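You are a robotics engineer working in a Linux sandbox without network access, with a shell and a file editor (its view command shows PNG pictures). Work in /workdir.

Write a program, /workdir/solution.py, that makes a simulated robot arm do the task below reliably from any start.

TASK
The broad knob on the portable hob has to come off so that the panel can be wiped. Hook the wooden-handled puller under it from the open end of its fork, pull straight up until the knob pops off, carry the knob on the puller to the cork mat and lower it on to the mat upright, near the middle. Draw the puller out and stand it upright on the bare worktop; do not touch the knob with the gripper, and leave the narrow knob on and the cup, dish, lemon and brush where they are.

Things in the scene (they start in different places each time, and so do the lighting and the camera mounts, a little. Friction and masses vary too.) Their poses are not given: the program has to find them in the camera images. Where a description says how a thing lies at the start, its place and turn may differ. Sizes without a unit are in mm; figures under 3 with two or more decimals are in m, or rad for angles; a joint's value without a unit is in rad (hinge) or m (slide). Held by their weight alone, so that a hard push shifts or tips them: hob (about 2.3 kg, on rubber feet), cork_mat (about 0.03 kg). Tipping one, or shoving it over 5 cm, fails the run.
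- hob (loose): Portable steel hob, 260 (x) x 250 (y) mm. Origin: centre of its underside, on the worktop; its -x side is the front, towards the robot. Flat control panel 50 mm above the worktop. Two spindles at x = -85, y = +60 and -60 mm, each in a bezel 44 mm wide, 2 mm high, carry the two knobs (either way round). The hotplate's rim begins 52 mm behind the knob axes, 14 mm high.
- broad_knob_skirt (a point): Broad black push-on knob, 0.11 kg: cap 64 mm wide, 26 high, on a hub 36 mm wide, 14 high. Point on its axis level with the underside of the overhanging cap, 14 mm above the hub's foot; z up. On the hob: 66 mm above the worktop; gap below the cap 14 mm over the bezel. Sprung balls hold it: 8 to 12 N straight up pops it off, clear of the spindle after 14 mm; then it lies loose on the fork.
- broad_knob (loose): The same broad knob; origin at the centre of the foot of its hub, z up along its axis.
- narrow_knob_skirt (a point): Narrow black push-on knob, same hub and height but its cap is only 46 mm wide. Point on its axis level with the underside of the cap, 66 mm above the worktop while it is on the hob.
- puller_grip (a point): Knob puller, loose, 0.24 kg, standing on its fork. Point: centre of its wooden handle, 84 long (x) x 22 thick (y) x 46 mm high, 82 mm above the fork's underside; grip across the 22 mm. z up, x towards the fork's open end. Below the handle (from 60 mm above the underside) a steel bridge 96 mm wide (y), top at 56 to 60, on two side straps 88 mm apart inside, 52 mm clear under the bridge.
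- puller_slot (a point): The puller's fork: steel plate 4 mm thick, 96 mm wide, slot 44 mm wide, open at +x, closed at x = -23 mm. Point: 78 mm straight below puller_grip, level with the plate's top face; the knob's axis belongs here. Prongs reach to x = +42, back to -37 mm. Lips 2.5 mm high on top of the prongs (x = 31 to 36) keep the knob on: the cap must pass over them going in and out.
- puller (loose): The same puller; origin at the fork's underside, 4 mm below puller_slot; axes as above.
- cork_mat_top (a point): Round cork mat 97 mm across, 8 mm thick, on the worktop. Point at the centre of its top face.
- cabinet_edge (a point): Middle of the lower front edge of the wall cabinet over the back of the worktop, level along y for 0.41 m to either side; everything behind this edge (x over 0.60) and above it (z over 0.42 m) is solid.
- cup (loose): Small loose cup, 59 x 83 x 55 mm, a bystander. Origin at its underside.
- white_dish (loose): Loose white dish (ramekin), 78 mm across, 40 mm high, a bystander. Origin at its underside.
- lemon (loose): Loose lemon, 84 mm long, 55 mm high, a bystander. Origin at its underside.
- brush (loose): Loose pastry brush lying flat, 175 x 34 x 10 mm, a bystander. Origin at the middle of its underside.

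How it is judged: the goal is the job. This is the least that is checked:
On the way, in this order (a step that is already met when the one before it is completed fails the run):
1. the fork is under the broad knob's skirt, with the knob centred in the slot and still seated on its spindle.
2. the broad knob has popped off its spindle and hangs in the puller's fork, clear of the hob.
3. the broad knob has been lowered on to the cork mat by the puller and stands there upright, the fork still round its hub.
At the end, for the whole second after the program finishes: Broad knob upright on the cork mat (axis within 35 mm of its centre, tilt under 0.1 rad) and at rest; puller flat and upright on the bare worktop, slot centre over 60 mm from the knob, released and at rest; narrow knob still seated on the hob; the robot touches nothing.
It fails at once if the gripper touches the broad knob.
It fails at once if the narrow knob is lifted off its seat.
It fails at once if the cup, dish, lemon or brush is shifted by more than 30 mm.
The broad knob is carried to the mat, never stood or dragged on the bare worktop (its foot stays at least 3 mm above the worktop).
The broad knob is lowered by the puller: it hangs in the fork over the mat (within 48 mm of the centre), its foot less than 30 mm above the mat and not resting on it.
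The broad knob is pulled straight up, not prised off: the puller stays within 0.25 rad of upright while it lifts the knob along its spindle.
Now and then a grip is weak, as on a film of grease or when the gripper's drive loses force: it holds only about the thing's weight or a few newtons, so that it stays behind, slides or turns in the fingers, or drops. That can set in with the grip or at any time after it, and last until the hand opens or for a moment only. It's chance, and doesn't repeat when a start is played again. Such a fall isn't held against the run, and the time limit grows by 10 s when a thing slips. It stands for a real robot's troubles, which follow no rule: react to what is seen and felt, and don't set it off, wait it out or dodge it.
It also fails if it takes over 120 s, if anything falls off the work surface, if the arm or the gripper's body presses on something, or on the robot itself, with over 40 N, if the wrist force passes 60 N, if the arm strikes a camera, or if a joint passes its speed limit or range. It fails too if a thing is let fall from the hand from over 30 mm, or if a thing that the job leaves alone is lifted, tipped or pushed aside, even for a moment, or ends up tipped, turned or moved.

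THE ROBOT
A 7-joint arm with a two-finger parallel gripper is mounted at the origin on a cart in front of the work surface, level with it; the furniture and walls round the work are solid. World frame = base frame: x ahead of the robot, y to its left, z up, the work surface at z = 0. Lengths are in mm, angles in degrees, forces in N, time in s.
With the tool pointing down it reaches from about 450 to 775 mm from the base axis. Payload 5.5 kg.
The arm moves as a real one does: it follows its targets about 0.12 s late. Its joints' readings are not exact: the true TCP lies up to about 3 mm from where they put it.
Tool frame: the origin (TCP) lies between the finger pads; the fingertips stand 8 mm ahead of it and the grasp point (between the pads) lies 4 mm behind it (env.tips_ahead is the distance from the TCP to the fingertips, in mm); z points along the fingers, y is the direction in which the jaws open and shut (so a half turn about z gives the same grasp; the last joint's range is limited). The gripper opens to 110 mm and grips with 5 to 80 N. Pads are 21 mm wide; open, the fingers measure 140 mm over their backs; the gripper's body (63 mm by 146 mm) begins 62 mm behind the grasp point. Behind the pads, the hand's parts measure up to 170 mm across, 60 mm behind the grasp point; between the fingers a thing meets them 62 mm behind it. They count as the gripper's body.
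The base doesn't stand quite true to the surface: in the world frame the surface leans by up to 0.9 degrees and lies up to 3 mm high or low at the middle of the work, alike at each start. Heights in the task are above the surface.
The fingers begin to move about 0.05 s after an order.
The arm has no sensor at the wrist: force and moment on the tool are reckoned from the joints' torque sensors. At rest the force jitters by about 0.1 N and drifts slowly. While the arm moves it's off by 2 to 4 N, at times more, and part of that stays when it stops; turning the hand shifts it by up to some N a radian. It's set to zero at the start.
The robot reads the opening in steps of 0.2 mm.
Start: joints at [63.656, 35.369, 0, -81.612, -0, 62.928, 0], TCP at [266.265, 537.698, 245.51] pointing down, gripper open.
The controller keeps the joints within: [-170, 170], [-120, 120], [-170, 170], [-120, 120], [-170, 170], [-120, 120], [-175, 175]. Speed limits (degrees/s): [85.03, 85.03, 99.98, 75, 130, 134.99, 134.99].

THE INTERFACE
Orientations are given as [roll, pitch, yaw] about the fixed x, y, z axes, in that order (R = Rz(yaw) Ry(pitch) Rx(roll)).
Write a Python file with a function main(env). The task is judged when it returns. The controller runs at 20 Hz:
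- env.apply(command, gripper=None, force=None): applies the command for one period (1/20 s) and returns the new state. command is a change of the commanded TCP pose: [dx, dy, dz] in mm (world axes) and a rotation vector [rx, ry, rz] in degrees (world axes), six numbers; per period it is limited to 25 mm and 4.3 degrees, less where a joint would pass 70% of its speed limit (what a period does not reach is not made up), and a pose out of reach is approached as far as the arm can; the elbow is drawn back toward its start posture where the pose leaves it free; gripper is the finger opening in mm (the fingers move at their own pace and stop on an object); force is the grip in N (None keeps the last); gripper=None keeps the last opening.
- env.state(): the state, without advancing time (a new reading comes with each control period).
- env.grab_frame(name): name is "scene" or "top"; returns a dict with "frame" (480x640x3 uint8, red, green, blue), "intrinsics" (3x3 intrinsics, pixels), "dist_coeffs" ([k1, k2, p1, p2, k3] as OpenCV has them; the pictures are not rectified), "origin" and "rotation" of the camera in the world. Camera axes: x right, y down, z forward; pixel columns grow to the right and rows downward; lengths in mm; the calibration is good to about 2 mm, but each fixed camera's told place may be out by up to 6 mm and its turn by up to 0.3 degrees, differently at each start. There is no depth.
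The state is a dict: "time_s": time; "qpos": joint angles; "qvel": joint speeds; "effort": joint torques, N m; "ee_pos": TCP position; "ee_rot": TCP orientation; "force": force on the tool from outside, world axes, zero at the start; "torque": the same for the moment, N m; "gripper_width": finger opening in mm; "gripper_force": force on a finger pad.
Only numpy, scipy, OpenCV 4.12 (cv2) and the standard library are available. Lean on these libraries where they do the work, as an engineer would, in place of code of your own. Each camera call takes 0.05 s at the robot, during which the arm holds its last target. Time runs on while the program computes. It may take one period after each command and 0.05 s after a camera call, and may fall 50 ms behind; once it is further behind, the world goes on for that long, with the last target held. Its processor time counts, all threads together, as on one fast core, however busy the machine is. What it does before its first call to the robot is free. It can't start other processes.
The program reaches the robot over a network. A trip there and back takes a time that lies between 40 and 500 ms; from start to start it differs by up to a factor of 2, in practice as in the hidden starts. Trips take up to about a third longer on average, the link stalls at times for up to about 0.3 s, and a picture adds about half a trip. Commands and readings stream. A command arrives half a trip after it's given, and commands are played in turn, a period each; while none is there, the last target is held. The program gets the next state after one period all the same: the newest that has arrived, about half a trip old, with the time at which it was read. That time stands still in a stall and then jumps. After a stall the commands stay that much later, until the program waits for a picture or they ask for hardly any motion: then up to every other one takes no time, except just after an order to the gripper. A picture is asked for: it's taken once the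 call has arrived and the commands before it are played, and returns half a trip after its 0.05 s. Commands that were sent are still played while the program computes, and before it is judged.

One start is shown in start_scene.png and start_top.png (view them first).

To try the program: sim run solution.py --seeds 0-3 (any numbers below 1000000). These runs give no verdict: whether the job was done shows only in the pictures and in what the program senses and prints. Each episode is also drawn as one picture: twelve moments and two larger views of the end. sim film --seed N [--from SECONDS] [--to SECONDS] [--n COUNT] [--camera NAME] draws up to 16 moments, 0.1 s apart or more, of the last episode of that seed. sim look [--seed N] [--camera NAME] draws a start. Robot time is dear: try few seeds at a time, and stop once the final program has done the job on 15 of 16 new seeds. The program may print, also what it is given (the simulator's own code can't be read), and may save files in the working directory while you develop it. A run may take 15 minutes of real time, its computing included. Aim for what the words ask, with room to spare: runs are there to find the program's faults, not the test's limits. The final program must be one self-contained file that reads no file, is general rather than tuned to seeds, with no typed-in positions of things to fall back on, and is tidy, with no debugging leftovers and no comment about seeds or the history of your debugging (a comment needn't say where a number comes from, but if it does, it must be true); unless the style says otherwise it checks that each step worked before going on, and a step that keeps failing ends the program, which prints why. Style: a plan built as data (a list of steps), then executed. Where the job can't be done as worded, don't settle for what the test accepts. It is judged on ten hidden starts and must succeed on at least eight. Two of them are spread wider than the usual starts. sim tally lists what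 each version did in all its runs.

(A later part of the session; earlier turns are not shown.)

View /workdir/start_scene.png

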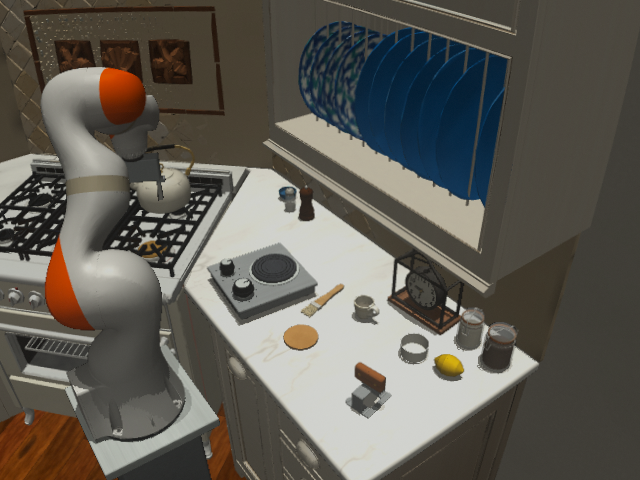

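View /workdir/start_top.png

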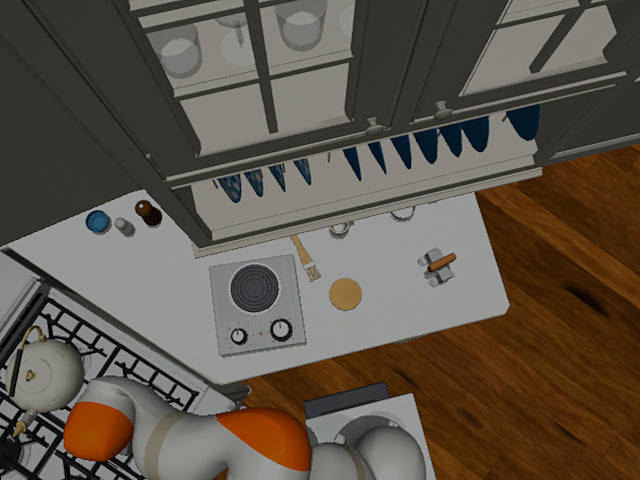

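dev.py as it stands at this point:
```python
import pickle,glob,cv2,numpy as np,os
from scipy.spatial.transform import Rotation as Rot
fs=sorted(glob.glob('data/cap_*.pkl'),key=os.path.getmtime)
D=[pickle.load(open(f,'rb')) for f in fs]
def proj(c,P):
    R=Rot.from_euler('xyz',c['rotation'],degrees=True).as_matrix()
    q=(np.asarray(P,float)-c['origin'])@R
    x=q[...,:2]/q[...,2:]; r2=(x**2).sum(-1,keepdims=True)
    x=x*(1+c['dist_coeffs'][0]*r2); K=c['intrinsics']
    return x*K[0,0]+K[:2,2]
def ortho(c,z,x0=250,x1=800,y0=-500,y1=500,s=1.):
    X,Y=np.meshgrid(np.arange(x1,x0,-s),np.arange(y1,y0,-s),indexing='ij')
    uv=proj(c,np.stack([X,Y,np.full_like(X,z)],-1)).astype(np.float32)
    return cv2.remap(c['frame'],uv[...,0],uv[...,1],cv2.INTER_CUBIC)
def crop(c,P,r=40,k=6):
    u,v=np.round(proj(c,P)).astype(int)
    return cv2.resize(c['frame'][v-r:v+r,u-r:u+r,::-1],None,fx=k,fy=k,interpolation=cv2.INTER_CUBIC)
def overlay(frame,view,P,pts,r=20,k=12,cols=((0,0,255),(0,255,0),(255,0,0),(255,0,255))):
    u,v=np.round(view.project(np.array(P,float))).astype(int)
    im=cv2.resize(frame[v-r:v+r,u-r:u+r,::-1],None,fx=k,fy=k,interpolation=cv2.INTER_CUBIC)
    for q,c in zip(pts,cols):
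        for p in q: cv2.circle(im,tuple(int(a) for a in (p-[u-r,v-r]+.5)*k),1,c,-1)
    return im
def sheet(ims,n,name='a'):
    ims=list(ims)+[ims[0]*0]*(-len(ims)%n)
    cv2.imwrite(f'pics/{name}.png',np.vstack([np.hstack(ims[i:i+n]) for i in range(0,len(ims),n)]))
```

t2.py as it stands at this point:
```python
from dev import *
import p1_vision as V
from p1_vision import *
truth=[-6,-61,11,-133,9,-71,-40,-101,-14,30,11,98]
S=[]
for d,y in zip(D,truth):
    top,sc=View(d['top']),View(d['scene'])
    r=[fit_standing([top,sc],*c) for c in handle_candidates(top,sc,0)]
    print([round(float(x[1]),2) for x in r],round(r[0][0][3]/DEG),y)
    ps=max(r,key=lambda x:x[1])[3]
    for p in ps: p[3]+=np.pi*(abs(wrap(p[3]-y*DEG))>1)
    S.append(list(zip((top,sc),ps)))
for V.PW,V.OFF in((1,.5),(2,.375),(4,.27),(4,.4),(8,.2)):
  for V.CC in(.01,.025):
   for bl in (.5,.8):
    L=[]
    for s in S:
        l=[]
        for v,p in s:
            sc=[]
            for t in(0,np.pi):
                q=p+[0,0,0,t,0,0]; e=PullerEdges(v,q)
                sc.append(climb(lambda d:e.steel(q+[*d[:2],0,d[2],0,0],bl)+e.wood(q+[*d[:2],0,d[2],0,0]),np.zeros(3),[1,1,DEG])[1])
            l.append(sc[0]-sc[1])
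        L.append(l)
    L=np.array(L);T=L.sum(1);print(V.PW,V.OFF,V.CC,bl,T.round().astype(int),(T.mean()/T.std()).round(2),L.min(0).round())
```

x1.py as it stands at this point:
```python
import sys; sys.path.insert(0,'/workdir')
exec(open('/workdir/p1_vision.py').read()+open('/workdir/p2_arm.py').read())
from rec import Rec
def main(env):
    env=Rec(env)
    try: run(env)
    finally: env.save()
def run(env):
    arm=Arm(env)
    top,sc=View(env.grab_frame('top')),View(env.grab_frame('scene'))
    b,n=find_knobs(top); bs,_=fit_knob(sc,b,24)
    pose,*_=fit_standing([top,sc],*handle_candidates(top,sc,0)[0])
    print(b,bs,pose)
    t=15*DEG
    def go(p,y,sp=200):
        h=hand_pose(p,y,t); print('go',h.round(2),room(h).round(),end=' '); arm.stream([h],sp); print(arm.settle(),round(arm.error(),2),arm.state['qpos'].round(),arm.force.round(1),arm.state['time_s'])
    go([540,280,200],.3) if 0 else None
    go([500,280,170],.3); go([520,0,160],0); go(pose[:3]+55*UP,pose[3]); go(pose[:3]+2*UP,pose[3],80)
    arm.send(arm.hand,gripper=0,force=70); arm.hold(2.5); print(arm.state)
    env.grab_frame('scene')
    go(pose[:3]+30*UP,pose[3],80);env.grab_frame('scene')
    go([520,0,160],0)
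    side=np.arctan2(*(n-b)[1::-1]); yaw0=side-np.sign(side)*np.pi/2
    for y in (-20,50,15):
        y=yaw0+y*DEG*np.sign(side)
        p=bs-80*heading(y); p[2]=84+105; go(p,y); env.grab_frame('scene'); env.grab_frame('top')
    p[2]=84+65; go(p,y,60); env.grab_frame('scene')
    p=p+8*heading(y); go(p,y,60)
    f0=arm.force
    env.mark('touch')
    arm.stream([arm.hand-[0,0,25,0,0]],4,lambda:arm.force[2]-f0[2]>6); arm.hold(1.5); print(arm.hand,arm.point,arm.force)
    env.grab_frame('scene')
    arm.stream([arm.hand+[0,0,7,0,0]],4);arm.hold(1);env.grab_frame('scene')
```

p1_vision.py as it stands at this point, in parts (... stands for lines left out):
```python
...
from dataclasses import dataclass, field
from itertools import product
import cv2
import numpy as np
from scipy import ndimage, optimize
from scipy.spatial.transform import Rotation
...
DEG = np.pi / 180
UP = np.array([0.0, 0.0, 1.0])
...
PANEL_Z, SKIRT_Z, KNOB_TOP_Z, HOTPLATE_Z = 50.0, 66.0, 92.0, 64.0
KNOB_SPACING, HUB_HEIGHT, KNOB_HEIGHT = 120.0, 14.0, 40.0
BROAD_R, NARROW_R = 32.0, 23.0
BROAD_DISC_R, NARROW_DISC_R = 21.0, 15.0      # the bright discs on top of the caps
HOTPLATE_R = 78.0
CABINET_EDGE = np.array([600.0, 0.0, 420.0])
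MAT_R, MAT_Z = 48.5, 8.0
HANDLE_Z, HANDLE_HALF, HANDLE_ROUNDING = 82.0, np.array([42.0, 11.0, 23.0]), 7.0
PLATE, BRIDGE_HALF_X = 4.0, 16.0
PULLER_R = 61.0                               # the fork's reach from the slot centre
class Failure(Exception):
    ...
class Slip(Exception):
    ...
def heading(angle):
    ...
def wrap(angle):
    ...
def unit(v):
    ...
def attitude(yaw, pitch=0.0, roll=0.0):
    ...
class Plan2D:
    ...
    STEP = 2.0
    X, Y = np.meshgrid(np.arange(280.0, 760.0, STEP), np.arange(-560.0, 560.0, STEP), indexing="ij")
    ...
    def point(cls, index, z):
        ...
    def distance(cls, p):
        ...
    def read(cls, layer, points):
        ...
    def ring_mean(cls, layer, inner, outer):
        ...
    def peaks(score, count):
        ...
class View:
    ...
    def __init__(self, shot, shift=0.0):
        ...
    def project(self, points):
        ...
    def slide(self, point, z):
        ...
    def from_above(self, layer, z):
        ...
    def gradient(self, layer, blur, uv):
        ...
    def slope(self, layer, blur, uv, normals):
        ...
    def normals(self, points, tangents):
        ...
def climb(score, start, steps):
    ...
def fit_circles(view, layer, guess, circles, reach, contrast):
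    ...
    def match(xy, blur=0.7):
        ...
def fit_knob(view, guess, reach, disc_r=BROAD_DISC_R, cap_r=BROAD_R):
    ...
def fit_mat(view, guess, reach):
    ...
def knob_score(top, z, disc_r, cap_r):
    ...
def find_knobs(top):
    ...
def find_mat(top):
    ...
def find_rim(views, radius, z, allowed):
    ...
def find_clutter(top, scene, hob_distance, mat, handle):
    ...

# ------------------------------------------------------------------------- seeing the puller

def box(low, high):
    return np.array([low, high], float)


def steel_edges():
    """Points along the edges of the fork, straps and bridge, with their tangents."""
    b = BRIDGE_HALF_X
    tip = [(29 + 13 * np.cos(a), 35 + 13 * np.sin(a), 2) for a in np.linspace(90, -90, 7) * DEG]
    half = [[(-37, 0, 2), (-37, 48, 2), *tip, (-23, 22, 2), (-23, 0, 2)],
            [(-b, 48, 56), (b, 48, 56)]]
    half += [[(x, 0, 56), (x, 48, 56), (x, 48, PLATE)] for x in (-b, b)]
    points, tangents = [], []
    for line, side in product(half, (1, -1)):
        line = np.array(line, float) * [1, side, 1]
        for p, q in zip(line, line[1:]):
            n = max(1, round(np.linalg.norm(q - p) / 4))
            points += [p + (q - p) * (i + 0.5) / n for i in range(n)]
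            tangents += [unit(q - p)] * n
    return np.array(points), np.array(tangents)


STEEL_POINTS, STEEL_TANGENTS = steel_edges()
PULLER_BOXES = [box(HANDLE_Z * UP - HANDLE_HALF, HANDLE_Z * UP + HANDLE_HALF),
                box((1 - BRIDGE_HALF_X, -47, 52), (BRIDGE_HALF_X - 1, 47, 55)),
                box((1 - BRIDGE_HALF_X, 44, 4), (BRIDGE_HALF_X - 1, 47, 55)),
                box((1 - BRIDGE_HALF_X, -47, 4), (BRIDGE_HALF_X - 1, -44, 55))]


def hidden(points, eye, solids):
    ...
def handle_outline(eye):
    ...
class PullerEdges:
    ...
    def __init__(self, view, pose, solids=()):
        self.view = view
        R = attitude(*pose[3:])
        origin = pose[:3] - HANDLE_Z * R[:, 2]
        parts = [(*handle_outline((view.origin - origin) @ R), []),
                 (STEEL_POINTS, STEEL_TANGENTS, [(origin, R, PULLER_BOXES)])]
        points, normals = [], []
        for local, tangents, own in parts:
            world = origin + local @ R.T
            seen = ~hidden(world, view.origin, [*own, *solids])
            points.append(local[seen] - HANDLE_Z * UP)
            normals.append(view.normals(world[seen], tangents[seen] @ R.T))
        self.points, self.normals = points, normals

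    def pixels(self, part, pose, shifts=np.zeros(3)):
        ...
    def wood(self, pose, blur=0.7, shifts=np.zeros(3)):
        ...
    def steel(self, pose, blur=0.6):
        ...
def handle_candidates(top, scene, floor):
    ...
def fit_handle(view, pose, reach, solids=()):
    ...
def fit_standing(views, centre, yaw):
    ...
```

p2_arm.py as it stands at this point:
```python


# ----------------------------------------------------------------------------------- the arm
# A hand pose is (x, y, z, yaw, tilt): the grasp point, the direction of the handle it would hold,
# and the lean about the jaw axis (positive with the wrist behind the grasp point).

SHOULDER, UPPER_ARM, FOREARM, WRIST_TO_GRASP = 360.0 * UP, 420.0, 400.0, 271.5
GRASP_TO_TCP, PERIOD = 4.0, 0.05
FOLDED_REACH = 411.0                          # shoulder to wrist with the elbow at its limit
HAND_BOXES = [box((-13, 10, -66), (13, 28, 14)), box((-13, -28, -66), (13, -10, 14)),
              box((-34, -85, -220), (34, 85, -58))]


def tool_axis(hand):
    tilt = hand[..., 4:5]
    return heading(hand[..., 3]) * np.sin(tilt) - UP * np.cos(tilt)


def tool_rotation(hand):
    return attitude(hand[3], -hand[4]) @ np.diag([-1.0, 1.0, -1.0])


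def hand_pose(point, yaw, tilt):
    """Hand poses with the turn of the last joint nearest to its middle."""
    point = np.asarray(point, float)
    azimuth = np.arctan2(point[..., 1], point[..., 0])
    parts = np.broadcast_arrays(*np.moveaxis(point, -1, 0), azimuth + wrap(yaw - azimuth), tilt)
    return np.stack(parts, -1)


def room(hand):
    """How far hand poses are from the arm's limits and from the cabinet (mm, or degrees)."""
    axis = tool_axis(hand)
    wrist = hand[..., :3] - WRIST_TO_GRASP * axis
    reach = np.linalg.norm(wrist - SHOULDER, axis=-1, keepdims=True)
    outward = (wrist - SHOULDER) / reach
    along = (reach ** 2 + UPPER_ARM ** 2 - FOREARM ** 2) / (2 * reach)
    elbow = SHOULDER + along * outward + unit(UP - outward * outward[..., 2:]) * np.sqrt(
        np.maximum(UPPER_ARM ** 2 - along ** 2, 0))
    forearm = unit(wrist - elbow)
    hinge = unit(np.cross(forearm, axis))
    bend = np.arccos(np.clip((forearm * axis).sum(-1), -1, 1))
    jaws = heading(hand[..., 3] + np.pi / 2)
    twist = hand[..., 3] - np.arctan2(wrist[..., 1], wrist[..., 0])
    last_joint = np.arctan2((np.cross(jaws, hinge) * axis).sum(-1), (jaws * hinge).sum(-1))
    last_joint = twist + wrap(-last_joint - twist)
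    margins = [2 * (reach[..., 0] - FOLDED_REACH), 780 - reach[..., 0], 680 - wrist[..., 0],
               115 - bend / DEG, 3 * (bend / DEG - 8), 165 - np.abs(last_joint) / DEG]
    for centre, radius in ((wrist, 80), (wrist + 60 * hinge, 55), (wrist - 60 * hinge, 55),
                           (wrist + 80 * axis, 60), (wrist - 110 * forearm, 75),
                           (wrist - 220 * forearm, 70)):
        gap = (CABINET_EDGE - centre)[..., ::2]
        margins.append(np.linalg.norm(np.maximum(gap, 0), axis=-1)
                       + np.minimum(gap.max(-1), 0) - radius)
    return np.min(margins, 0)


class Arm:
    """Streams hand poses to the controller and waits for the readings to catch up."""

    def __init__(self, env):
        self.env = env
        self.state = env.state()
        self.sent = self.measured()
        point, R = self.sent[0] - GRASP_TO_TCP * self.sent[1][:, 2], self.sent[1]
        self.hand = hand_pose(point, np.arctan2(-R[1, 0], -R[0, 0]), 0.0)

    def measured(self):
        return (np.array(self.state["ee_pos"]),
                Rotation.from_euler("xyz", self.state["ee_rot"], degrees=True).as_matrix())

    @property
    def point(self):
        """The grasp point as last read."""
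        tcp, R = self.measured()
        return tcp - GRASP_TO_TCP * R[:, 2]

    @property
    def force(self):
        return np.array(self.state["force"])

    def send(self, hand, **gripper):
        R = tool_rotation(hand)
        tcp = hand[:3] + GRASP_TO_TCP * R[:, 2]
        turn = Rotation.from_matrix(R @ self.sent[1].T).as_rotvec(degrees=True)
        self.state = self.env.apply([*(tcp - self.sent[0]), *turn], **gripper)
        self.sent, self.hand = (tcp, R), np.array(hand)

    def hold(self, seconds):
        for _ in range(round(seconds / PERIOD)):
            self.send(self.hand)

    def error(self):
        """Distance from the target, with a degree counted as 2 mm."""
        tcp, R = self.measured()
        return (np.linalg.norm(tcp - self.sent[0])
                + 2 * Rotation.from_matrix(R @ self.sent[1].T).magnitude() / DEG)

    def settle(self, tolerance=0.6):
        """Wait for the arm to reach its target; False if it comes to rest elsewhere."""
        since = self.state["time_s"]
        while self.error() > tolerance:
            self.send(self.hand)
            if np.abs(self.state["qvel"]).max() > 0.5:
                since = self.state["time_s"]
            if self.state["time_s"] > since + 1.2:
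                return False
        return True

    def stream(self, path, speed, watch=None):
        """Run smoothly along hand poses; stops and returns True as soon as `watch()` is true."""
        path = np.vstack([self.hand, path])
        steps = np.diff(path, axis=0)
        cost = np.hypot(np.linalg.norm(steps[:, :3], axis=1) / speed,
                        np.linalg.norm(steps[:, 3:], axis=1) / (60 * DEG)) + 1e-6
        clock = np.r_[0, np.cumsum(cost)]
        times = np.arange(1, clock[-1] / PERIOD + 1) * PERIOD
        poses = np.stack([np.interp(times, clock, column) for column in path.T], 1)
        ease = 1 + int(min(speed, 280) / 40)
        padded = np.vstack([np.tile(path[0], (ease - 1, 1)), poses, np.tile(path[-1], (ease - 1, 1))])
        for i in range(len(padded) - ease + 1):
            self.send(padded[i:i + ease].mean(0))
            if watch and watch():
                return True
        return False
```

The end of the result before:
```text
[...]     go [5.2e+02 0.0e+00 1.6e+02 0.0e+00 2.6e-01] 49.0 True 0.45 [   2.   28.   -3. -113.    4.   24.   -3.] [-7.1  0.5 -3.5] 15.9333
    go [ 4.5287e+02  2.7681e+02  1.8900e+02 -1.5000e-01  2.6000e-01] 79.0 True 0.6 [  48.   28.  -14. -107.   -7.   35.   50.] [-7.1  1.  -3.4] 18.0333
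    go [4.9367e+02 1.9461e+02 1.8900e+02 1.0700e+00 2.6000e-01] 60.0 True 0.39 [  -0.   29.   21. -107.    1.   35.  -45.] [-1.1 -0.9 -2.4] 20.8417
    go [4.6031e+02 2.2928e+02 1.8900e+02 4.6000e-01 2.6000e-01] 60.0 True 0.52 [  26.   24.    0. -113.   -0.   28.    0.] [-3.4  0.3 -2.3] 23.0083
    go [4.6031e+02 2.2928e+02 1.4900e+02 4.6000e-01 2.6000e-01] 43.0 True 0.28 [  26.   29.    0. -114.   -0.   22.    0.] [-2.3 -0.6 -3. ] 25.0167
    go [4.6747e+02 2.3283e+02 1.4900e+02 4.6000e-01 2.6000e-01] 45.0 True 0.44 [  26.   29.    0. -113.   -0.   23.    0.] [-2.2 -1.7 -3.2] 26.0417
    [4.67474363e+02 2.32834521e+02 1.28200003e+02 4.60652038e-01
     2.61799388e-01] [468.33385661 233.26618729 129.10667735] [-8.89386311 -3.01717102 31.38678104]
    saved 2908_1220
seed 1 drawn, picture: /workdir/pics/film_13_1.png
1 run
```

```bash
cd /workdir; cat > t3.py <<'E'
from dev import *
exec(open('p1_vision.py').read()+open('p2_arm.py').read())
log,fr,marks=pickle.load(open('data/run_2908_1220.pkl','rb'))
np.set_printoptions(suppress=True,precision=2,linewidth=150)
i0=marks[0][0]
for s in log[i0::3]: print(s['time_s'],(s['cum'][2]+245.507).round(2),s['ee_pos'],s['force'],s['torque'],s['gripper_width'])
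i=[i for i,s in enumerate(log) if s['k']][0]
for s in log[i:i+50:3]: print(s['time_s'],s['gripper_width'],s['gripper_force'],s['force'],s['torque'])
ims=[]
for f in fr[2:]:
    v=View(f); ims.append(overlay(f['frame'],v,f['state']['ee_pos']-20*UP,[],48,5))
sheet(ims,4)
E
python3 t3.py
```

View /workdir/pics/a.png

```text
26.0917 144.94 [468.2  233.19 145.05] [-2.6  -1.91 -3.32] [-0.29  0.49  0.1 ] 21.78
26.2417 144.34 [468.31 233.24 145.05] [-2.81 -1.62 -3.64] [-0.29  0.49  0.09] 21.78
26.3917 143.74 [468.32 233.25 144.98] [-2.98 -1.72 -3.55] [-0.28  0.49  0.08] 21.78
26.5417 143.14 [468.3  233.25 144.5 ] [-2.82 -2.01 -3.95] [-0.31  0.47  0.12] 21.78
26.6917 142.54 [468.3  233.25 143.91] [-3.07 -1.75 -2.88] [-0.3   0.51  0.09] 21.78
26.8417 141.94 [468.31 233.24 143.31] [-3.26 -1.92 -2.83] [-0.31  0.55  0.11] 21.78
26.9917 141.34 [468.31 233.25 142.72] [-3.04 -1.53 -3.5 ] [-0.29  0.5   0.08] 21.78
27.1417 140.74 [468.31 233.25 142.11] [-2.89 -2.06 -3.41] [-0.32  0.51  0.13] 21.78
27.2917 140.14 [468.31 233.25 141.51] [-2.82 -1.75 -3.86] [-0.3   0.48  0.08] 21.78
27.4417 139.54 [468.31 233.24 140.91] [-3.26 -1.21 -3.49] [-0.27  0.49  0.06] 21.78
27.5917 138.94 [468.31 233.24 140.31] [-3.35 -1.63 -3.58] [-0.28  0.52  0.06] 21.78
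27.7417 138.34 [468.32 233.24 139.71] [-3.4  -1.33 -2.69] [-0.28  0.56  0.05] 21.78
27.8917 137.74 [468.31 233.25 139.11] [-2.89 -0.65 -3.21] [-0.26  0.51  0.02] 21.78
28.0417 137.14 [468.31 233.25 138.51] [-2.76 -0.69 -2.96] [-0.25  0.54  0.02] 21.78
28.1917 136.54 [468.31 233.25 137.91] [-2.27 -0.5  -3.11] [-0.25  0.5   0.02] 21.78
28.3417 135.94 [468.3  233.25 137.31] [-1.94 -1.04 -3.17] [-0.26  0.49  0.05] 21.78
28.4917 135.34 [468.31 233.25 136.71] [-2.29 -1.65 -2.78] [-0.29  0.52  0.09] 21.78
28.6417 134.74 [468.31 233.25 136.11] [-2.26 -1.39 -3.32] [-0.27  0.5   0.06] 21.78
28.7917 134.14 [468.31 233.25 135.51] [-2.2  -1.45 -3.28] [-0.27  0.48  0.07] 21.78
28.9417 133.54 [468.31 233.25 134.92] [-2.1  -0.7  -4.01] [-0.24  0.44  0.01] 21.78
29.0917 132.94 [468.31 233.26 134.32] [-1.77 -0.08 -3.69] [-0.22  0.45 -0.02] 21.78
29.2417 132.34 [468.31 233.24 133.71] [-1.9   0.24 -3.78] [-0.21  0.44 -0.04] 21.78
29.3917 131.74 [468.3  233.25 133.12] [-2.47 -0.12 -3.29] [-0.24  0.49 -0.02] 21.78
29.5417 131.14 [468.31 233.25 132.51] [-2.12 -0.1  -2.88] [-0.22  0.51 -0.03] 21.78
29.6917 130.54 [468.3  233.25 131.91] [-2.47 -0.19 -2.88] [-0.23  0.53 -0.02] 21.78
29.8417 129.94 [468.31 233.25 131.32] [-2.81 -0.69 -3.16] [-0.24  0.5  -0.  ] 21.78
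29.9917 129.34 [468.31 233.25 130.72] [-2.89 -0.37 -3.12] [-0.24  0.54 -0.01] 21.78
30.1417 128.74 [468.31 233.25 130.11] [-3.55 -0.68 -2.67] [-0.24  0.59  0.01] 21.78
30.2917 128.14 [468.3  233.24 129.51] [-3.21 -0.36 -3.01] [-0.22  0.56 -0.03] 21.78
30.4417 127.54 [468.31 233.24 128.91] [-2.54  0.57 -2.99] [-0.18  0.51 -0.08] 21.78
30.5917 126.94 [468.31 233.25 128.32] [-2.77  0.62 -3.06] [-0.19  0.51 -0.1 ] 21.78
30.7417 126.34 [468.31 233.24 127.71] [-2.74  1.09 -3.22] [-0.16  0.51 -0.11] 21.78
30.8917 125.74 [468.31 233.25 127.12] [-2.44  0.73 -3.02] [-0.19  0.51 -0.07] 21.78
31.0417 125.14 [468.3  233.25 126.51] [-2.66  0.03 -3.12] [-0.21  0.52 -0.04] 21.78
31.1917 124.54 [468.32 233.25 125.93] [-3.32  0.22  0.44] [-0.23  0.42 -0.06] 21.78
31.3417 124.34 [468.66 233.43 125.67] [-5.53 -1.57 12.97] [-0.16  0.03  0.02] 21.78
31.4917 124.34 [469.   233.6  125.41] [-7.35 -2.69 24.55] [-0.04 -0.3   0.03] 21.78
31.6417 124.34 [469.25 233.72 125.26] [-8.55 -2.75 30.92] [ 0.03 -0.45  0.02] 21.78
31.7917 124.34 [469.28 233.73 125.25] [-8.85 -2.94 31.44] [ 0.04 -0.44  0.02] 21.78
31.9417 124.34 [469.27 233.72 125.25] [-8.88 -2.98 31.27] [ 0.02 -0.44  0.  ] 21.78
32.0917 124.34 [469.27 233.73 125.25] [-8.89 -2.77 31.44] [ 0.03 -0.42 -0.01] 21.78
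32.2417 124.34 [469.28 233.73 125.25] [-8.84 -3.05 31.43] [ 0.02 -0.42  0.  ] 21.78
32.3917 124.34 [469.27 233.74 125.25] [-8.81 -2.94 31.43] [ 0.01 -0.43  0.01] 21.78
32.5417 124.34 [469.27 233.73 125.24] [-8.88 -2.8  31.54] [ 0.02 -0.41  0.01] 21.78
32.6917 124.34 [469.28 233.74 125.25] [-9.07 -3.08 31.36] [ 0.02 -0.42  0.01] 21.78
33.275 124.74 [469.27 233.74 125.24] [-9.09 -2.96 31.26] [ 0.02 -0.42  0.  ] 21.78
33.425 125.34 [469.27 233.72 125.25] [-9.05 -2.88 31.49] [ 0.02 -0.4   0.  ] 21.78
33.575 125.94 [469.22 233.72 125.36] [-5.56 -0.95 20.61] [ 0.17 -0.61  0.02] 21.78
33.725 126.54 [469.04 233.62 125.63] [-2.56 -0.06  8.13] [ 0.01 -0.52  0.04] 21.78
33.875 127.14 [468.6  233.39 125.87] [-3.61 -0.46  0.13] [-0.22  0.2   0.  ] 21.78
34.025 127.74 [468.3  233.25 126.24] [-3.37 -1.1  -3.54] [-0.27  0.54  0.04] 21.78
34.175 128.34 [468.3  233.24 126.83] [-3.44 -0.74 -3.38] [-0.24  0.53  0.01] 21.78
34.325 128.94 [468.31 233.25 127.43] [-3.6  -1.15 -3.01] [-0.28  0.56  0.04] 21.78
34.475 129.54 [468.31 233.25 128.03] [-3.77 -1.25 -2.86] [-0.28  0.59  0.05] 21.78
34.625 130.14 [468.3  233.25 128.63] [-3.69 -1.02 -2.39] [-0.28  0.6   0.03] 21.78
34.775 130.74 [468.3  233.24 129.23] [-3.76 -1.2  -3.11] [-0.27  0.57  0.05] 21.78
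34.925 131.34 [468.31 233.25 129.83] [-3.17 -1.08 -3.52] [-0.26  0.52  0.05] 21.78
35.075 131.34 [468.31 233.24 130.43] [-3.63 -0.94 -3.04] [-0.26  0.55  0.04] 21.78
35.225 131.34 [468.3  233.25 131.02] [-3.61 -0.56 -2.37] [-0.25  0.6  -0.  ] 21.78
35.375 131.34 [468.32 233.26 131.24] [-3.5  -0.71 -2.7 ] [-0.25  0.59  0.01] 21.78
35.525 131.34 [468.3  233.24 131.25] [-3.69 -0.73 -2.63] [-0.26  0.6   0.01] 21.78
35.675 131.34 [468.31 233.25 131.26] [-3.97 -0.75 -2.58] [-0.26  0.6   0.  ] 21.78
35.825 131.34 [468.3  233.25 131.25] [-3.86 -0.7  -2.58] [-0.26  0.61  0.01] 21.78
35.975 131.34 [468.3  233.25 131.25] [-3.72 -0.7  -2.8 ] [-0.26  0.62  0.02] 21.78
9.675 110.594 0.0 [-5.32  1.24  0.58] [0.1  0.66 0.09]
9.825 110.594 0.0 [-5.78  1.13  0.83] [0.1  0.69 0.08]
9.975 103.57600000000001 0.0 [-5.75  1.22  0.8 ] [0.1  0.69 0.1 ]
10.125 47.916 0.0 [-5.8   1.21  1.04] [0.11 0.68 0.1 ]
10.275 21.78 69.75888848304749 [-6.17  0.88  3.35] [-0.16  0.66  0.09]
10.425 21.78 69.75901365280151 [-6.14  1.01  3.75] [-0.16  0.65  0.08]
10.575 21.78 69.75889563560486 [-6.22  0.85  3.73] [-0.15  0.65  0.09]
10.725 21.78 69.75916385650635 [-6.11  0.8   3.49] [-0.15  0.66  0.1 ]
10.875 21.78 69.75889563560486 [-6.06  0.99  3.6 ] [-0.15  0.66  0.08]
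11.025 21.78 69.75885272026062 [-5.86  1.03  3.69] [-0.15  0.65  0.08]
11.175 21.78 69.75863456726074 [-5.94  0.93  3.69] [-0.13  0.64  0.08]
11.325 21.78 69.75886702537537 [-5.82  0.78  3.74] [-0.15  0.64  0.09]
11.475 21.78 69.75880265235901 [-6.04  0.76  3.7 ] [-0.14  0.63  0.1 ]
11.625 21.78 69.75868105888367 [-5.97  0.9   3.61] [-0.14  0.63  0.09]
11.775 21.78 69.75852370262146 [-5.85  1.04  3.7 ] [-0.15  0.64  0.1 ]
11.925 21.78 69.75860595703125 [-5.94  0.88  3.71] [-0.15  0.62  0.09]
12.075 21.78 69.758620262146 [-6.    0.84  3.67] [-0.14  0.62  0.1 ]
```

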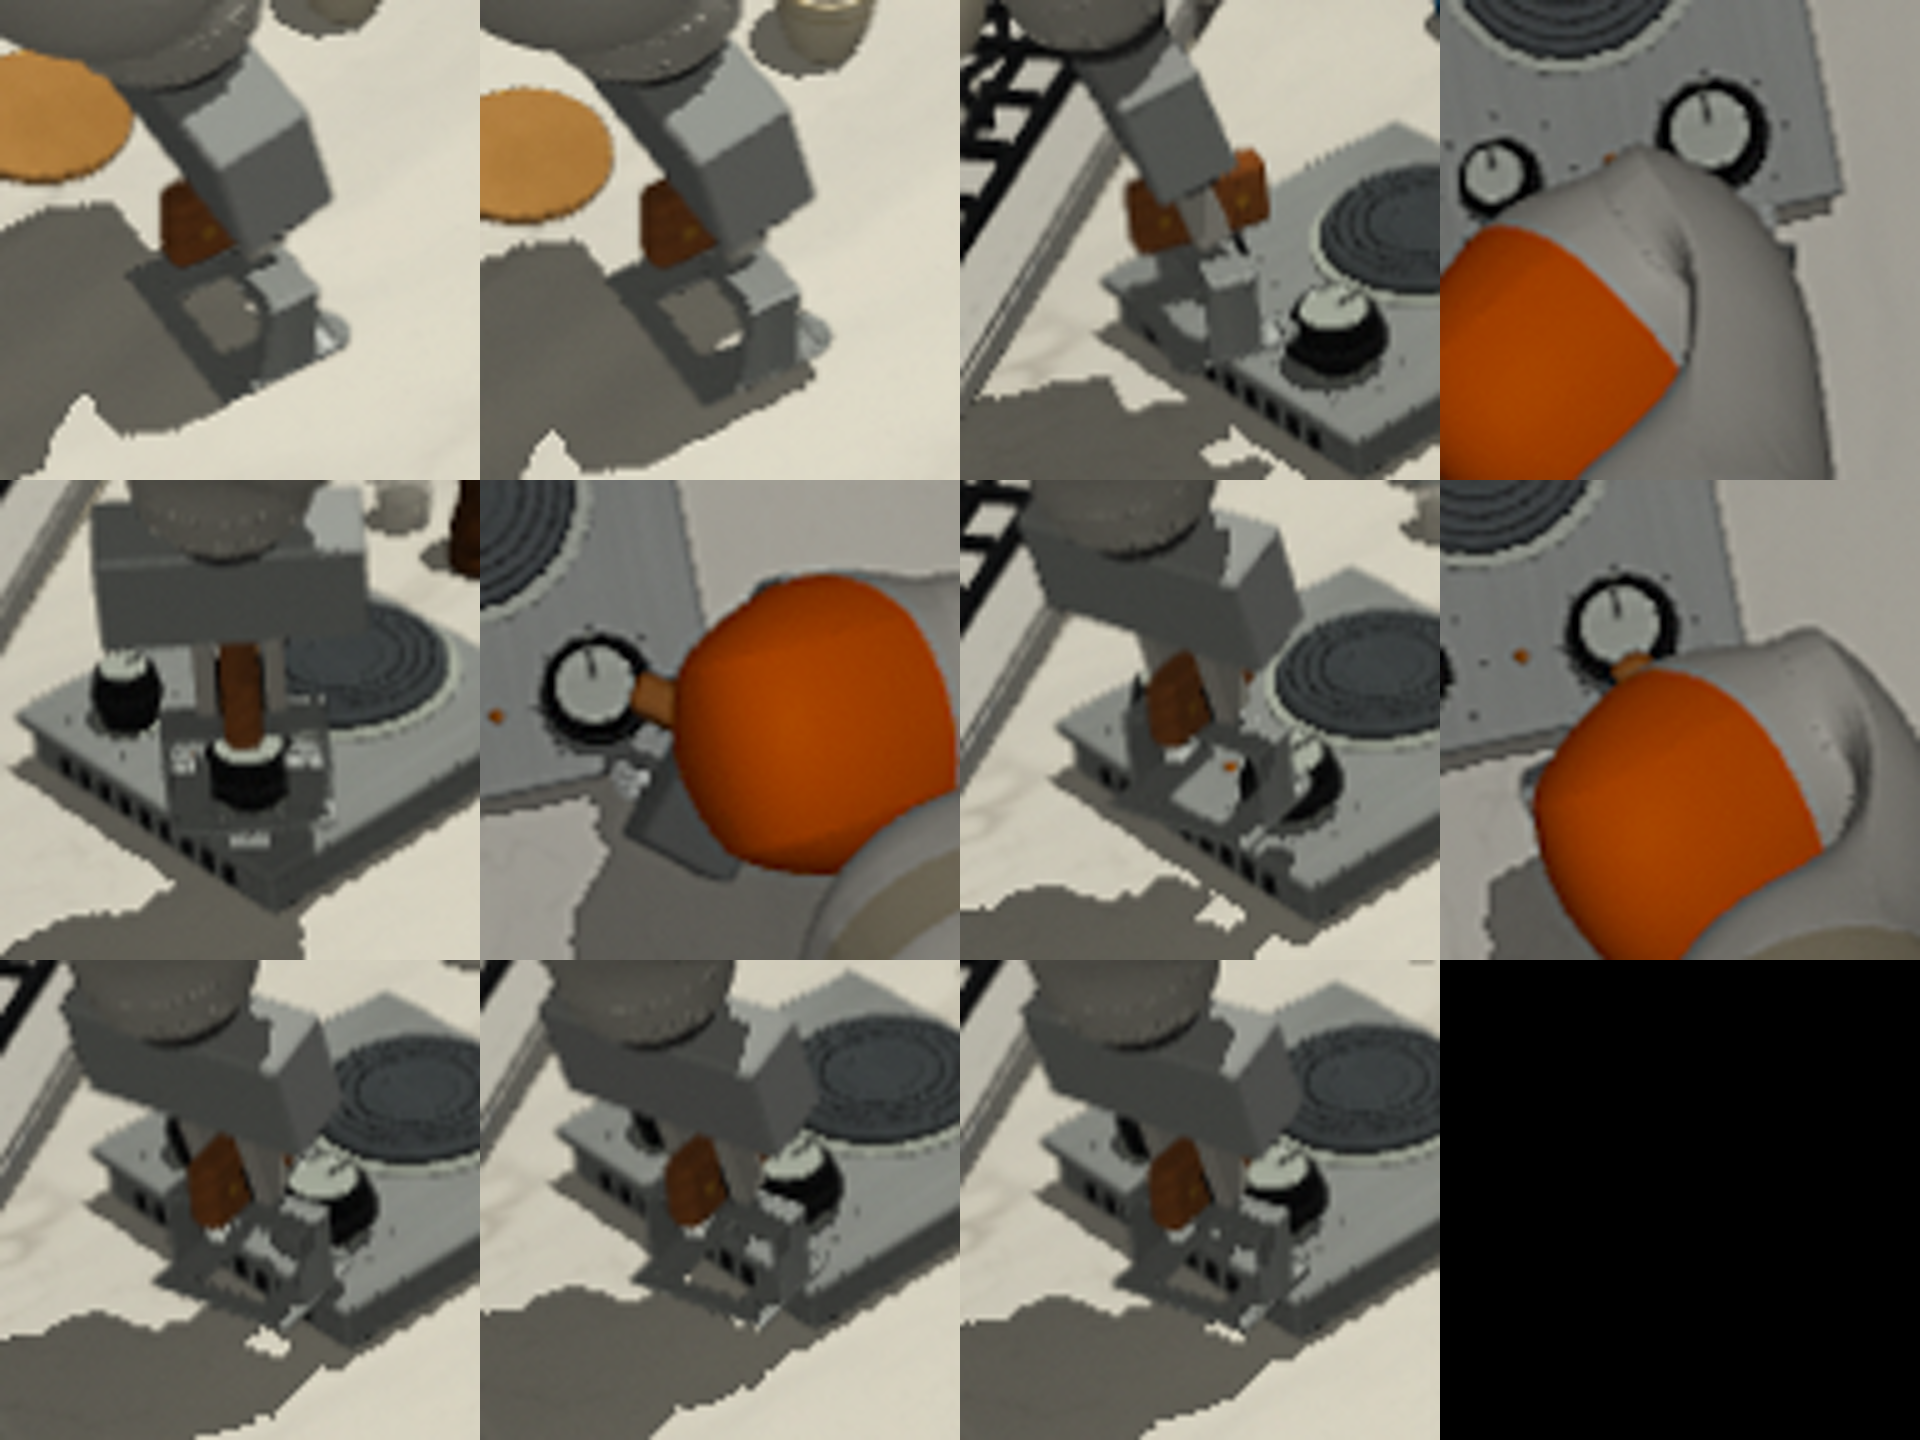

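```bash
cd /workdir; cat > t4.py <<'E'
from dev import *
exec(open('p1_vision.py').read()+open('p2_arm.py').read())
log,fr,marks=pickle.load(open('data/run_2908_1220.pkl','rb'))
np.set_printoptions(suppress=True,precision=2,linewidth=150)
ims=[]
def boxedges(lo,hi):
    P=[];T=[]
    for ax in range(3):
        o=[i for i in range(3) if i!=ax]
        for a,b in product((lo,hi),repeat=2):
            for s in np.arange(lo[ax]+3,hi[ax]-2,5.):
                p=np.zeros(3);p[ax]=s;p[o[0]]=a[o[0]];p[o[1]]=b[o[1]];P.append(p);T.append(np.eye(3)[ax])
    return np.array(P),np.array(T)
for f in fr[2:]:
    if f['name']!='scene': continue
    v=View(f); s=f['state']; R=Rotation.from_euler('xyz',s['ee_rot'],degrees=True).as_matrix(); g=s['ee_pos']-4*R[:,2]
    yaw=np.arctan2(-R[0,1],R[1,1]); p0=np.r_[g-2*UP,yaw,0,0]; sol=[(g,R,HAND_BOXES)]
    p,q=fit_handle(v,p0,20,sol); p,q=fit_handle(v,p,2,sol)
    e=PullerEdges(v,p,sol)
    sight=unit(p[:3]-v.origin); ac=unit(np.cross(sight,UP)); ax=np.array([ac,np.cross(ac,sight)])
    mk=lambda d:p+np.r_[d[:2]@ax,0,d[2],0]
    d,sc=climb(lambda d:e.wood(mk(d))*2+e.steel(mk(d)),np.zeros(3),[1,1,2*DEG]); p2=mk(d)
    d3,sc3=climb(lambda d:e.steel(mk(np.r_[d,0])),np.zeros(2),[1,1])
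    lo,hi=np.array([-31.5,-73,-134.]),np.array([31.5,73,-62.]);P,T=boxedges(lo,hi); W=g+P@R.T
    ok=~hidden(W,v.origin,[(g,R,[box(lo+1,hi-1),box((-55,-55,-300),(55,55,-135))])]); W=W[ok];N=v.normals(W,T[ok]@R.T)
    def hs(d):
        G=v.gradient('grey',.6,v.project(W+d@ax)); a,t=(G*N).sum(-1)**2,(G**2).sum(-1); return ((a/(t+1e-12))**6-.23)@np.tanh(t**.5/.03)
    grid=np.array(list(product(np.arange(-16,17,2.),repeat=2))); dh,sh=climb(hs,max(grid,key=hs),[1,1])
    print(round(yaw/DEG),len(e.points[0]),round(q,2),'wood',ax@(p-p0)[:3],'both',ax@(p2-p0)[:3],round(p2[4]/DEG,1),'steel',d3,round(sc3),len(e.points[1]),'hand',dh,round(sh),len(W))
    ims.append(overlay(f['frame'],v,g+10*UP,[e.pixels(0,p2),e.pixels(1,p2),v.project(W+dh@ax)],44,7))
sheet(ims,3)
E
python3 t4.py
```

View /workdir/pics/a.png

```text
-6 19 0.71 wood [2.26 6.51] both [2.01 6.19] 1.7 steel [-2.19 -1.89] 56 122 hand [7.37 5.62] 23 76
-6 19 0.7 wood [2.44 6.68] both [1.99 6.17] 1.2 steel [-1.52 -2.51] 50 122 hand [-4.92 -0.93] 22 76
-9 46 0.66 wood [2.24 7.37] both [2.47 7.13] 0.2 steel [ 0.46 -1.84] 33 146 hand [9.16 3.05] 24 87
61 26 0.72 wood [0.53 8.71] both [1.22 7.73] -6.2 steel [0.13 0.84] 55 192 hand [ 1.24 10.53] 30 109
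26 26 0.7 wood [2.56 7.25] both [2.56 6.16] 0.9 steel [-0.46 -1.95] 42 165 hand [5.44 9.83] 21 97
26 26 0.7 wood [2.06 7.25] both [3.02 5.37] 2.6 steel [ 0.06 -2.42] 38 164 hand [5.34 8.8 ] 18 96
26 27 0.7 wood [2.33 7.44] both [2.67 6.8 ] -0.5 steel [ 0.72 -2.27] 38 164 hand [5.86 9.3 ] 20 96
26 26 0.7 wood [2.38 7.63] both [3.88 5.53] 3.0 steel [-0.02 -2.98] 37 164 hand [6.51 9.94] 19 96
```

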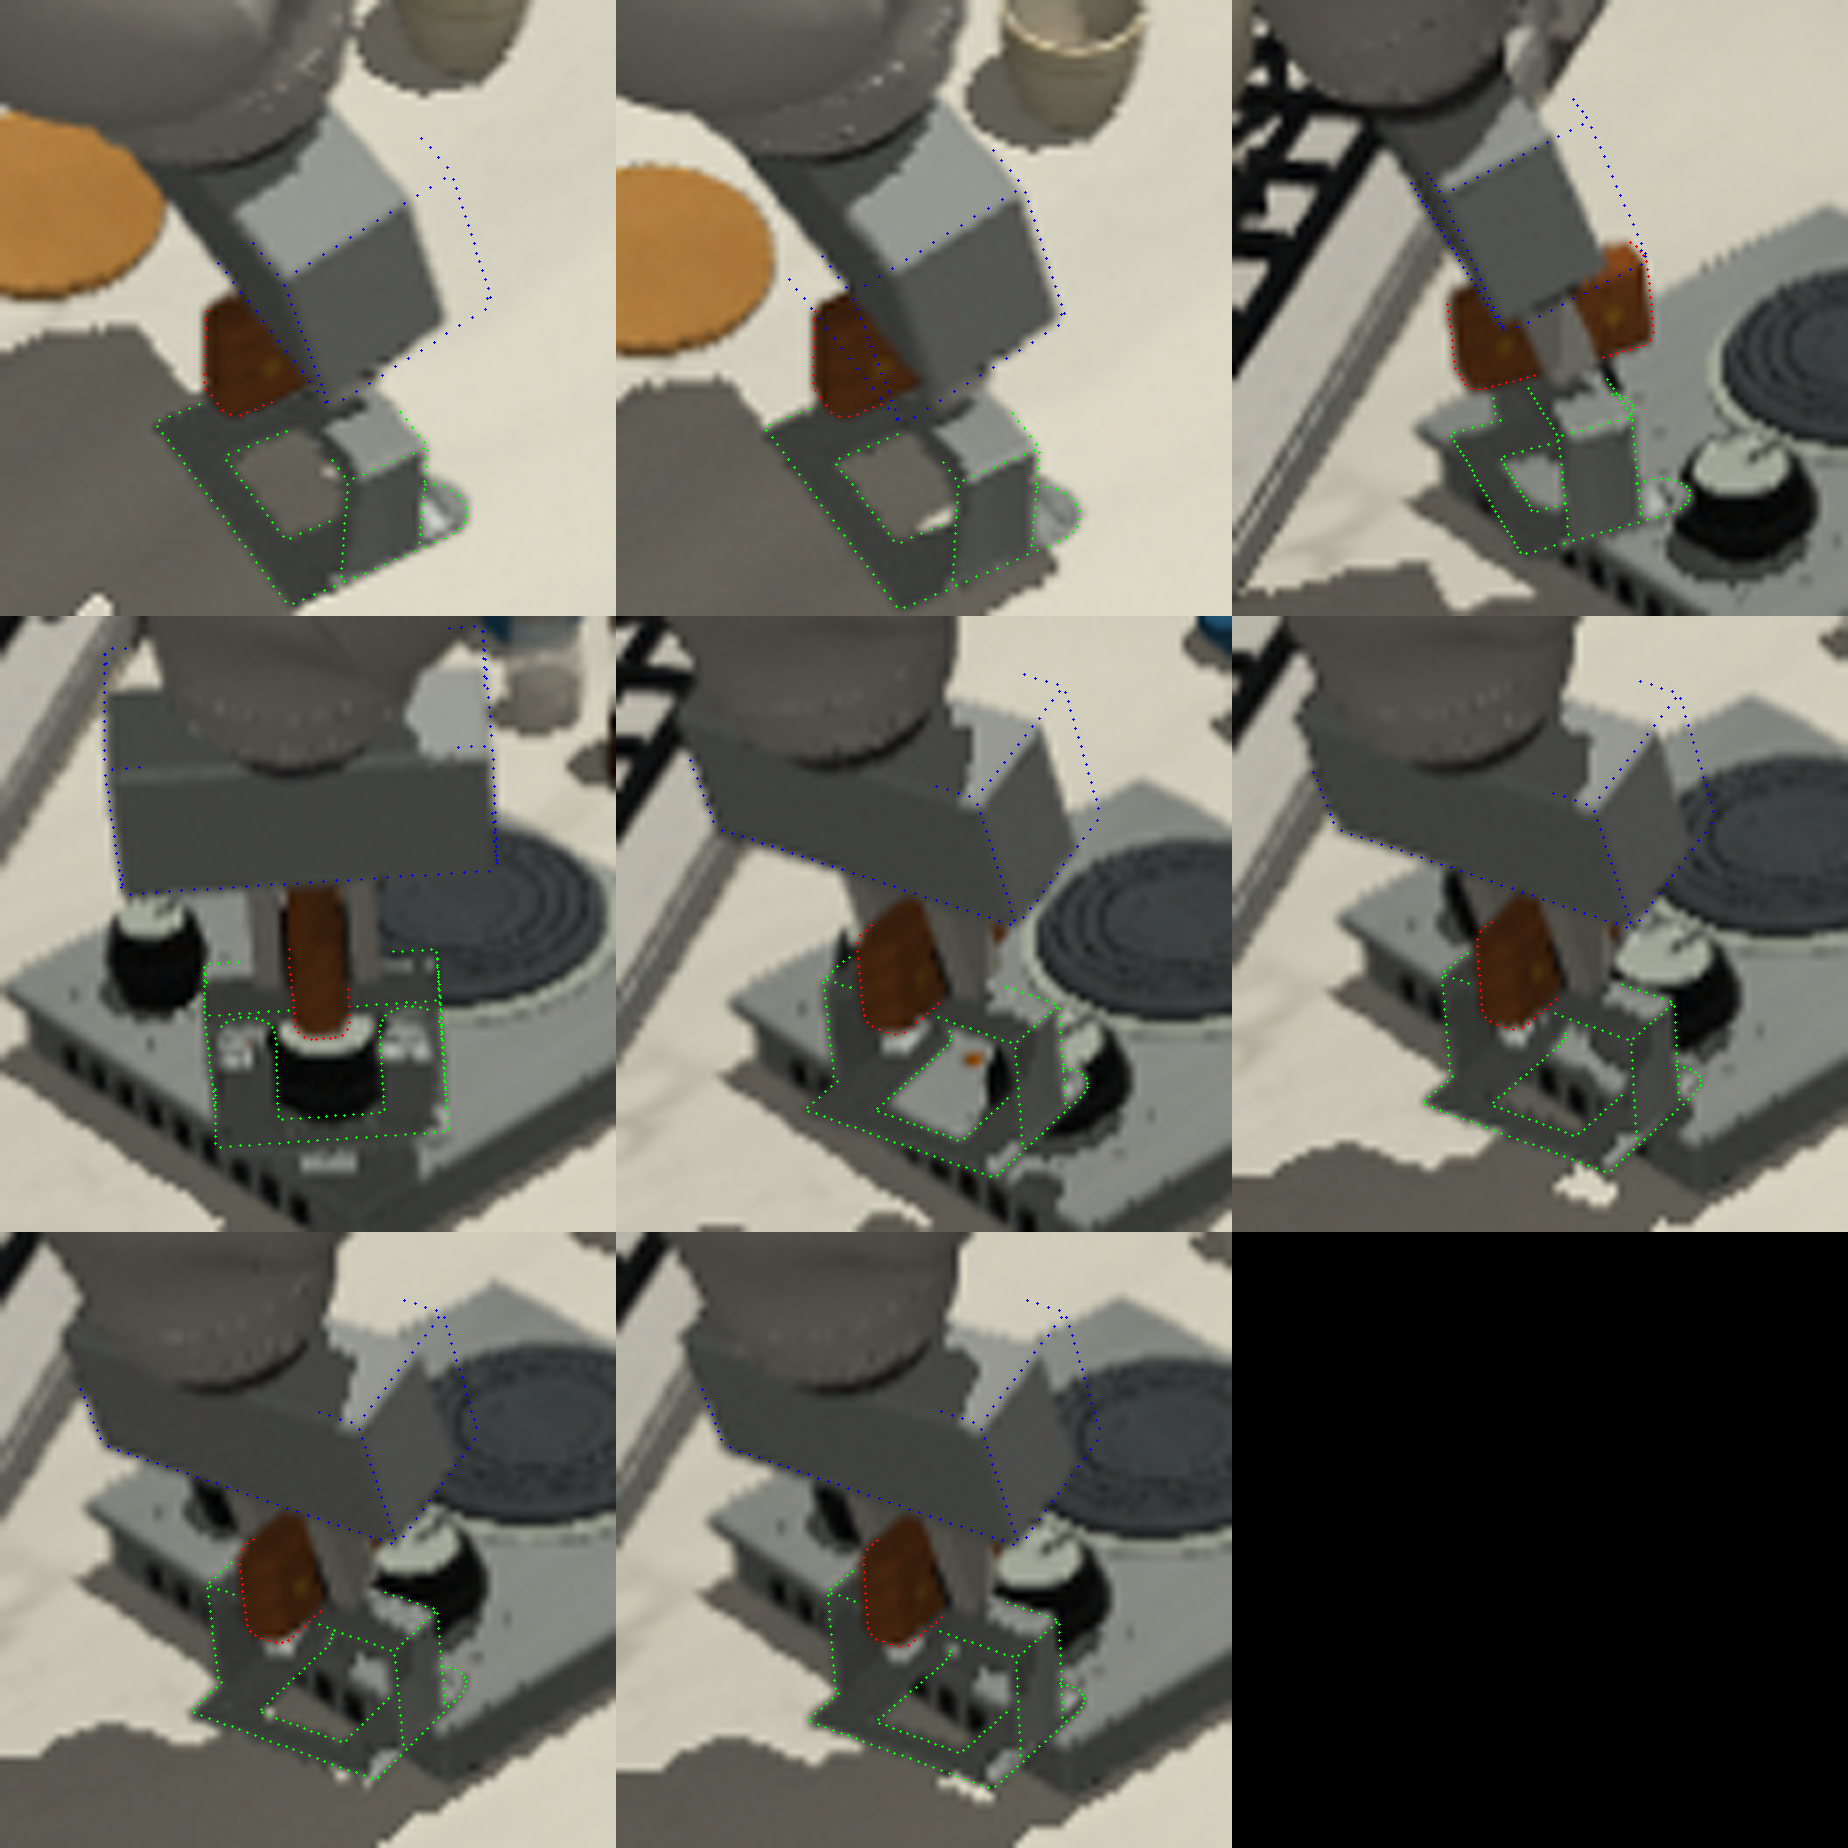

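```bash
cd /workdir; python3 - <<'E'
s=open('p1_vision.py').read()
s=s.replace('''        parts = [(*handle_outline((view.origin - origin) @ R), []),
                 (STEEL_POINTS, STEEL_TANGENTS, [(origin, R, PULLER_BOXES)])]''','''        eye = (view.origin - origin) @ R
        steel = STEEL_POINTS.copy()
        steel[STEEL_OUTWARD @ eye > 0, 2] -= PLATE      # the near sides show their lower edge
        parts = [(*handle_outline(eye), []), (steel, STEEL_TANGENTS, [(origin, R, PULLER_BOXES)])]''')
a=s.index("def steel_edges"); b=s.index("PULLER_BOXES =")
s=s[:a]+'''def steel_edges():
    """Points along the upper edges of the fork, straps and bridge, their tangents, and the
    outward direction of the plate's side below them."""
    b = BRIDGE_HALF_X
    tip = [(29 + 13 * np.cos(a), 35 + 13 * np.sin(a)) for a in np.linspace(90, -90, 7) * DEG]
    plate = [(x, y, PLATE) for x, y in [(-37, 0), (-37, 48), *tip, (-23, 22), (-23, 0)]]
    lines = [plate, [(-b, 48, 56), (b, 48, 56)]]
    lines += [[(x, 0, 56), (x, 48, 56), (x, 48, PLATE)] for x in (-b, b)]
    rows = []
    for line, side in product(lines, (1, -1)):
        corners = np.array(line, float) * [1, side, 1]
        for p, q in zip(corners, corners[1:]):
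            n = max(1, round(np.linalg.norm(q - p) / 4))
            outward = np.cross(UP, unit(q - p)) * side * (line is plate)
            rows += [(p + (q - p) * (i + 0.5) / n, unit(q - p), outward) for i in range(n)]
    return np.array(rows).swapaxes(0, 1)


STEEL_POINTS, STEEL_TANGENTS, STEEL_OUTWARD = steel_edges()
'''+s[b:]
open('p1_vision.py','w').write(s)
s=open('p2_arm.py').read()
s=s.replace("box((-34, -85, -220), (34, 85, -58))]","box((-29, -77, -138), (29, 77, -58)), box((-60, -60, -350), (60, 60, -138))]")
open('p2_arm.py','w').write(s)
E
cat > t2.py <<'E'
from dev import *
import p1_vision as V
from p1_vision import *
np.set_printoptions(suppress=True,precision=2,linewidth=150)
truth=[-6,-61,11,-133,9,-71,-40,-101,-14,30,11,98]
S=[]
for d,y in zip(D,truth):
    top,sc=View(d['top']),View(d['scene'])
    ps=fit_standing([top,sc],*handle_candidates(top,sc,0)[0])[3]
    for p in ps: p[3]+=np.pi*(abs(wrap(p[3]-y*DEG))>1)
    S.append((d,sc,ps[1]))
for mode in (0,1.5,3):
  for V.HANDLE_ROUNDING in (5,7,9):
    out=[]
    for d,sc,p in S:
        v=View(d['scene']); rgb=d['scene']['frame'].astype(np.float32); r,g,b=cv2.split(rgb); G=rgb.mean(2)
        if mode: G=cv2.GaussianBlur(G,None,mode)
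        v.layers['warm']=np.minimum(r-b,2*(r-g))/(3*G+30)
        e=PullerEdges(v,p); sight=unit(p[:3]-v.origin); ac=unit(np.cross(sight,UP)); ax=np.array([ac,np.cross(ac,sight)])
        mmpp=np.linalg.norm(p[:3]-v.origin)/594
        f=lambda d:np.tanh(v.slope('warm',.7,e.pixels(0,p,d[:2]@ax)-d[2]*e.normals[0]/mmpp,e.normals[0])/.1).mean()
        w,q=climb(f,np.zeros(3),[1,1,1])
        s,q2=climb(lambda d:e.steel(p+np.r_[d@ax,0,0,0]),np.zeros(2),[1,1])
        out.append([*(s-w[:2]),w[2],q,q2])
    print(mode,V.HANDLE_ROUNDING,np.mean(out,0),np.std(out,0))
E
python3 t2.py; sed -i 's/31.5/25/g' t4.py; python3 t4.py
```

```text
0 5 [-0.24 -2.15 -1.76  0.58 63.93] [ 0.56  0.67  0.22  0.12 10.27]
0 7 [-0.2  -2.13 -0.97  0.59 63.93] [ 0.53  0.64  0.22  0.12 10.27]
0 9 [-0.21 -2.18 -0.22  0.59 63.93] [ 0.54  0.69  0.3   0.13 10.27]
1.5 5 [-0.24 -2.15 -2.28  0.5  63.93] [ 0.62  0.62  0.31  0.1  10.27]
1.5 7 [-0.24 -2.13 -1.51  0.51 63.93] [ 0.67  0.7   0.36  0.1  10.27]
1.5 9 [-0.19 -2.14 -0.71  0.51 63.93] [ 0.68  0.75  0.45  0.1  10.27]
3 5 [-0.27 -2.12 -2.05  0.43 63.93] [ 0.63  0.63  0.27  0.08 10.27]
3 7 [-0.26 -2.12 -1.28  0.43 63.93] [ 0.71  0.66  0.3   0.08 10.27]
3 9 [-0.18 -2.11 -0.49  0.43 63.93] [ 0.65  0.68  0.38  0.08 10.27]
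-6 23 0.7 wood [2.27 6.5 ] both [1.85 6.11] 1.5 steel [-2.39 -0.88] 59 132 hand [0.7  3.25] 35 70
-6 23 0.7 wood [2.44 6.69] both [1.92 5.37] 1.6 steel [-1.55 -2.13] 52 132 hand [0.5  2.58] 34 70
-9 51 0.65 wood [2.46 7.02] both [3.05 6.84] 0.6 steel [-0.08 -1.63] 31 145 hand [3.48 1.58] 30 81
61 26 0.72 wood [0.53 8.71] both [0.95 8.18] -1.9 steel [0.8  0.17] 57 192 hand [0.89 4.82] 30 101
26 28 0.69 wood [2.59 7.19] both [2.07 7.26] 0.8 steel [-0.05  0.99] 38 164 hand [-0.13  3.21] 30 89
26 27 0.7 wood [2.15 7.21] both [2.48 5.41] 2.1 steel [ 0.46 -0.79] 34 163 hand [0.27 4.41] 22 88
26 28 0.7 wood [2.32 7.42] both [2.42 7.18] -0.7 steel [ 0.54 -0.16] 35 163 hand [1.29 4.19] 24 88
26 27 0.7 wood [2.41 7.46] both [3.78 6.41] 3.1 steel [ 0.33 -2.37] 35 163 hand [0.73 4.53] 23 88
```

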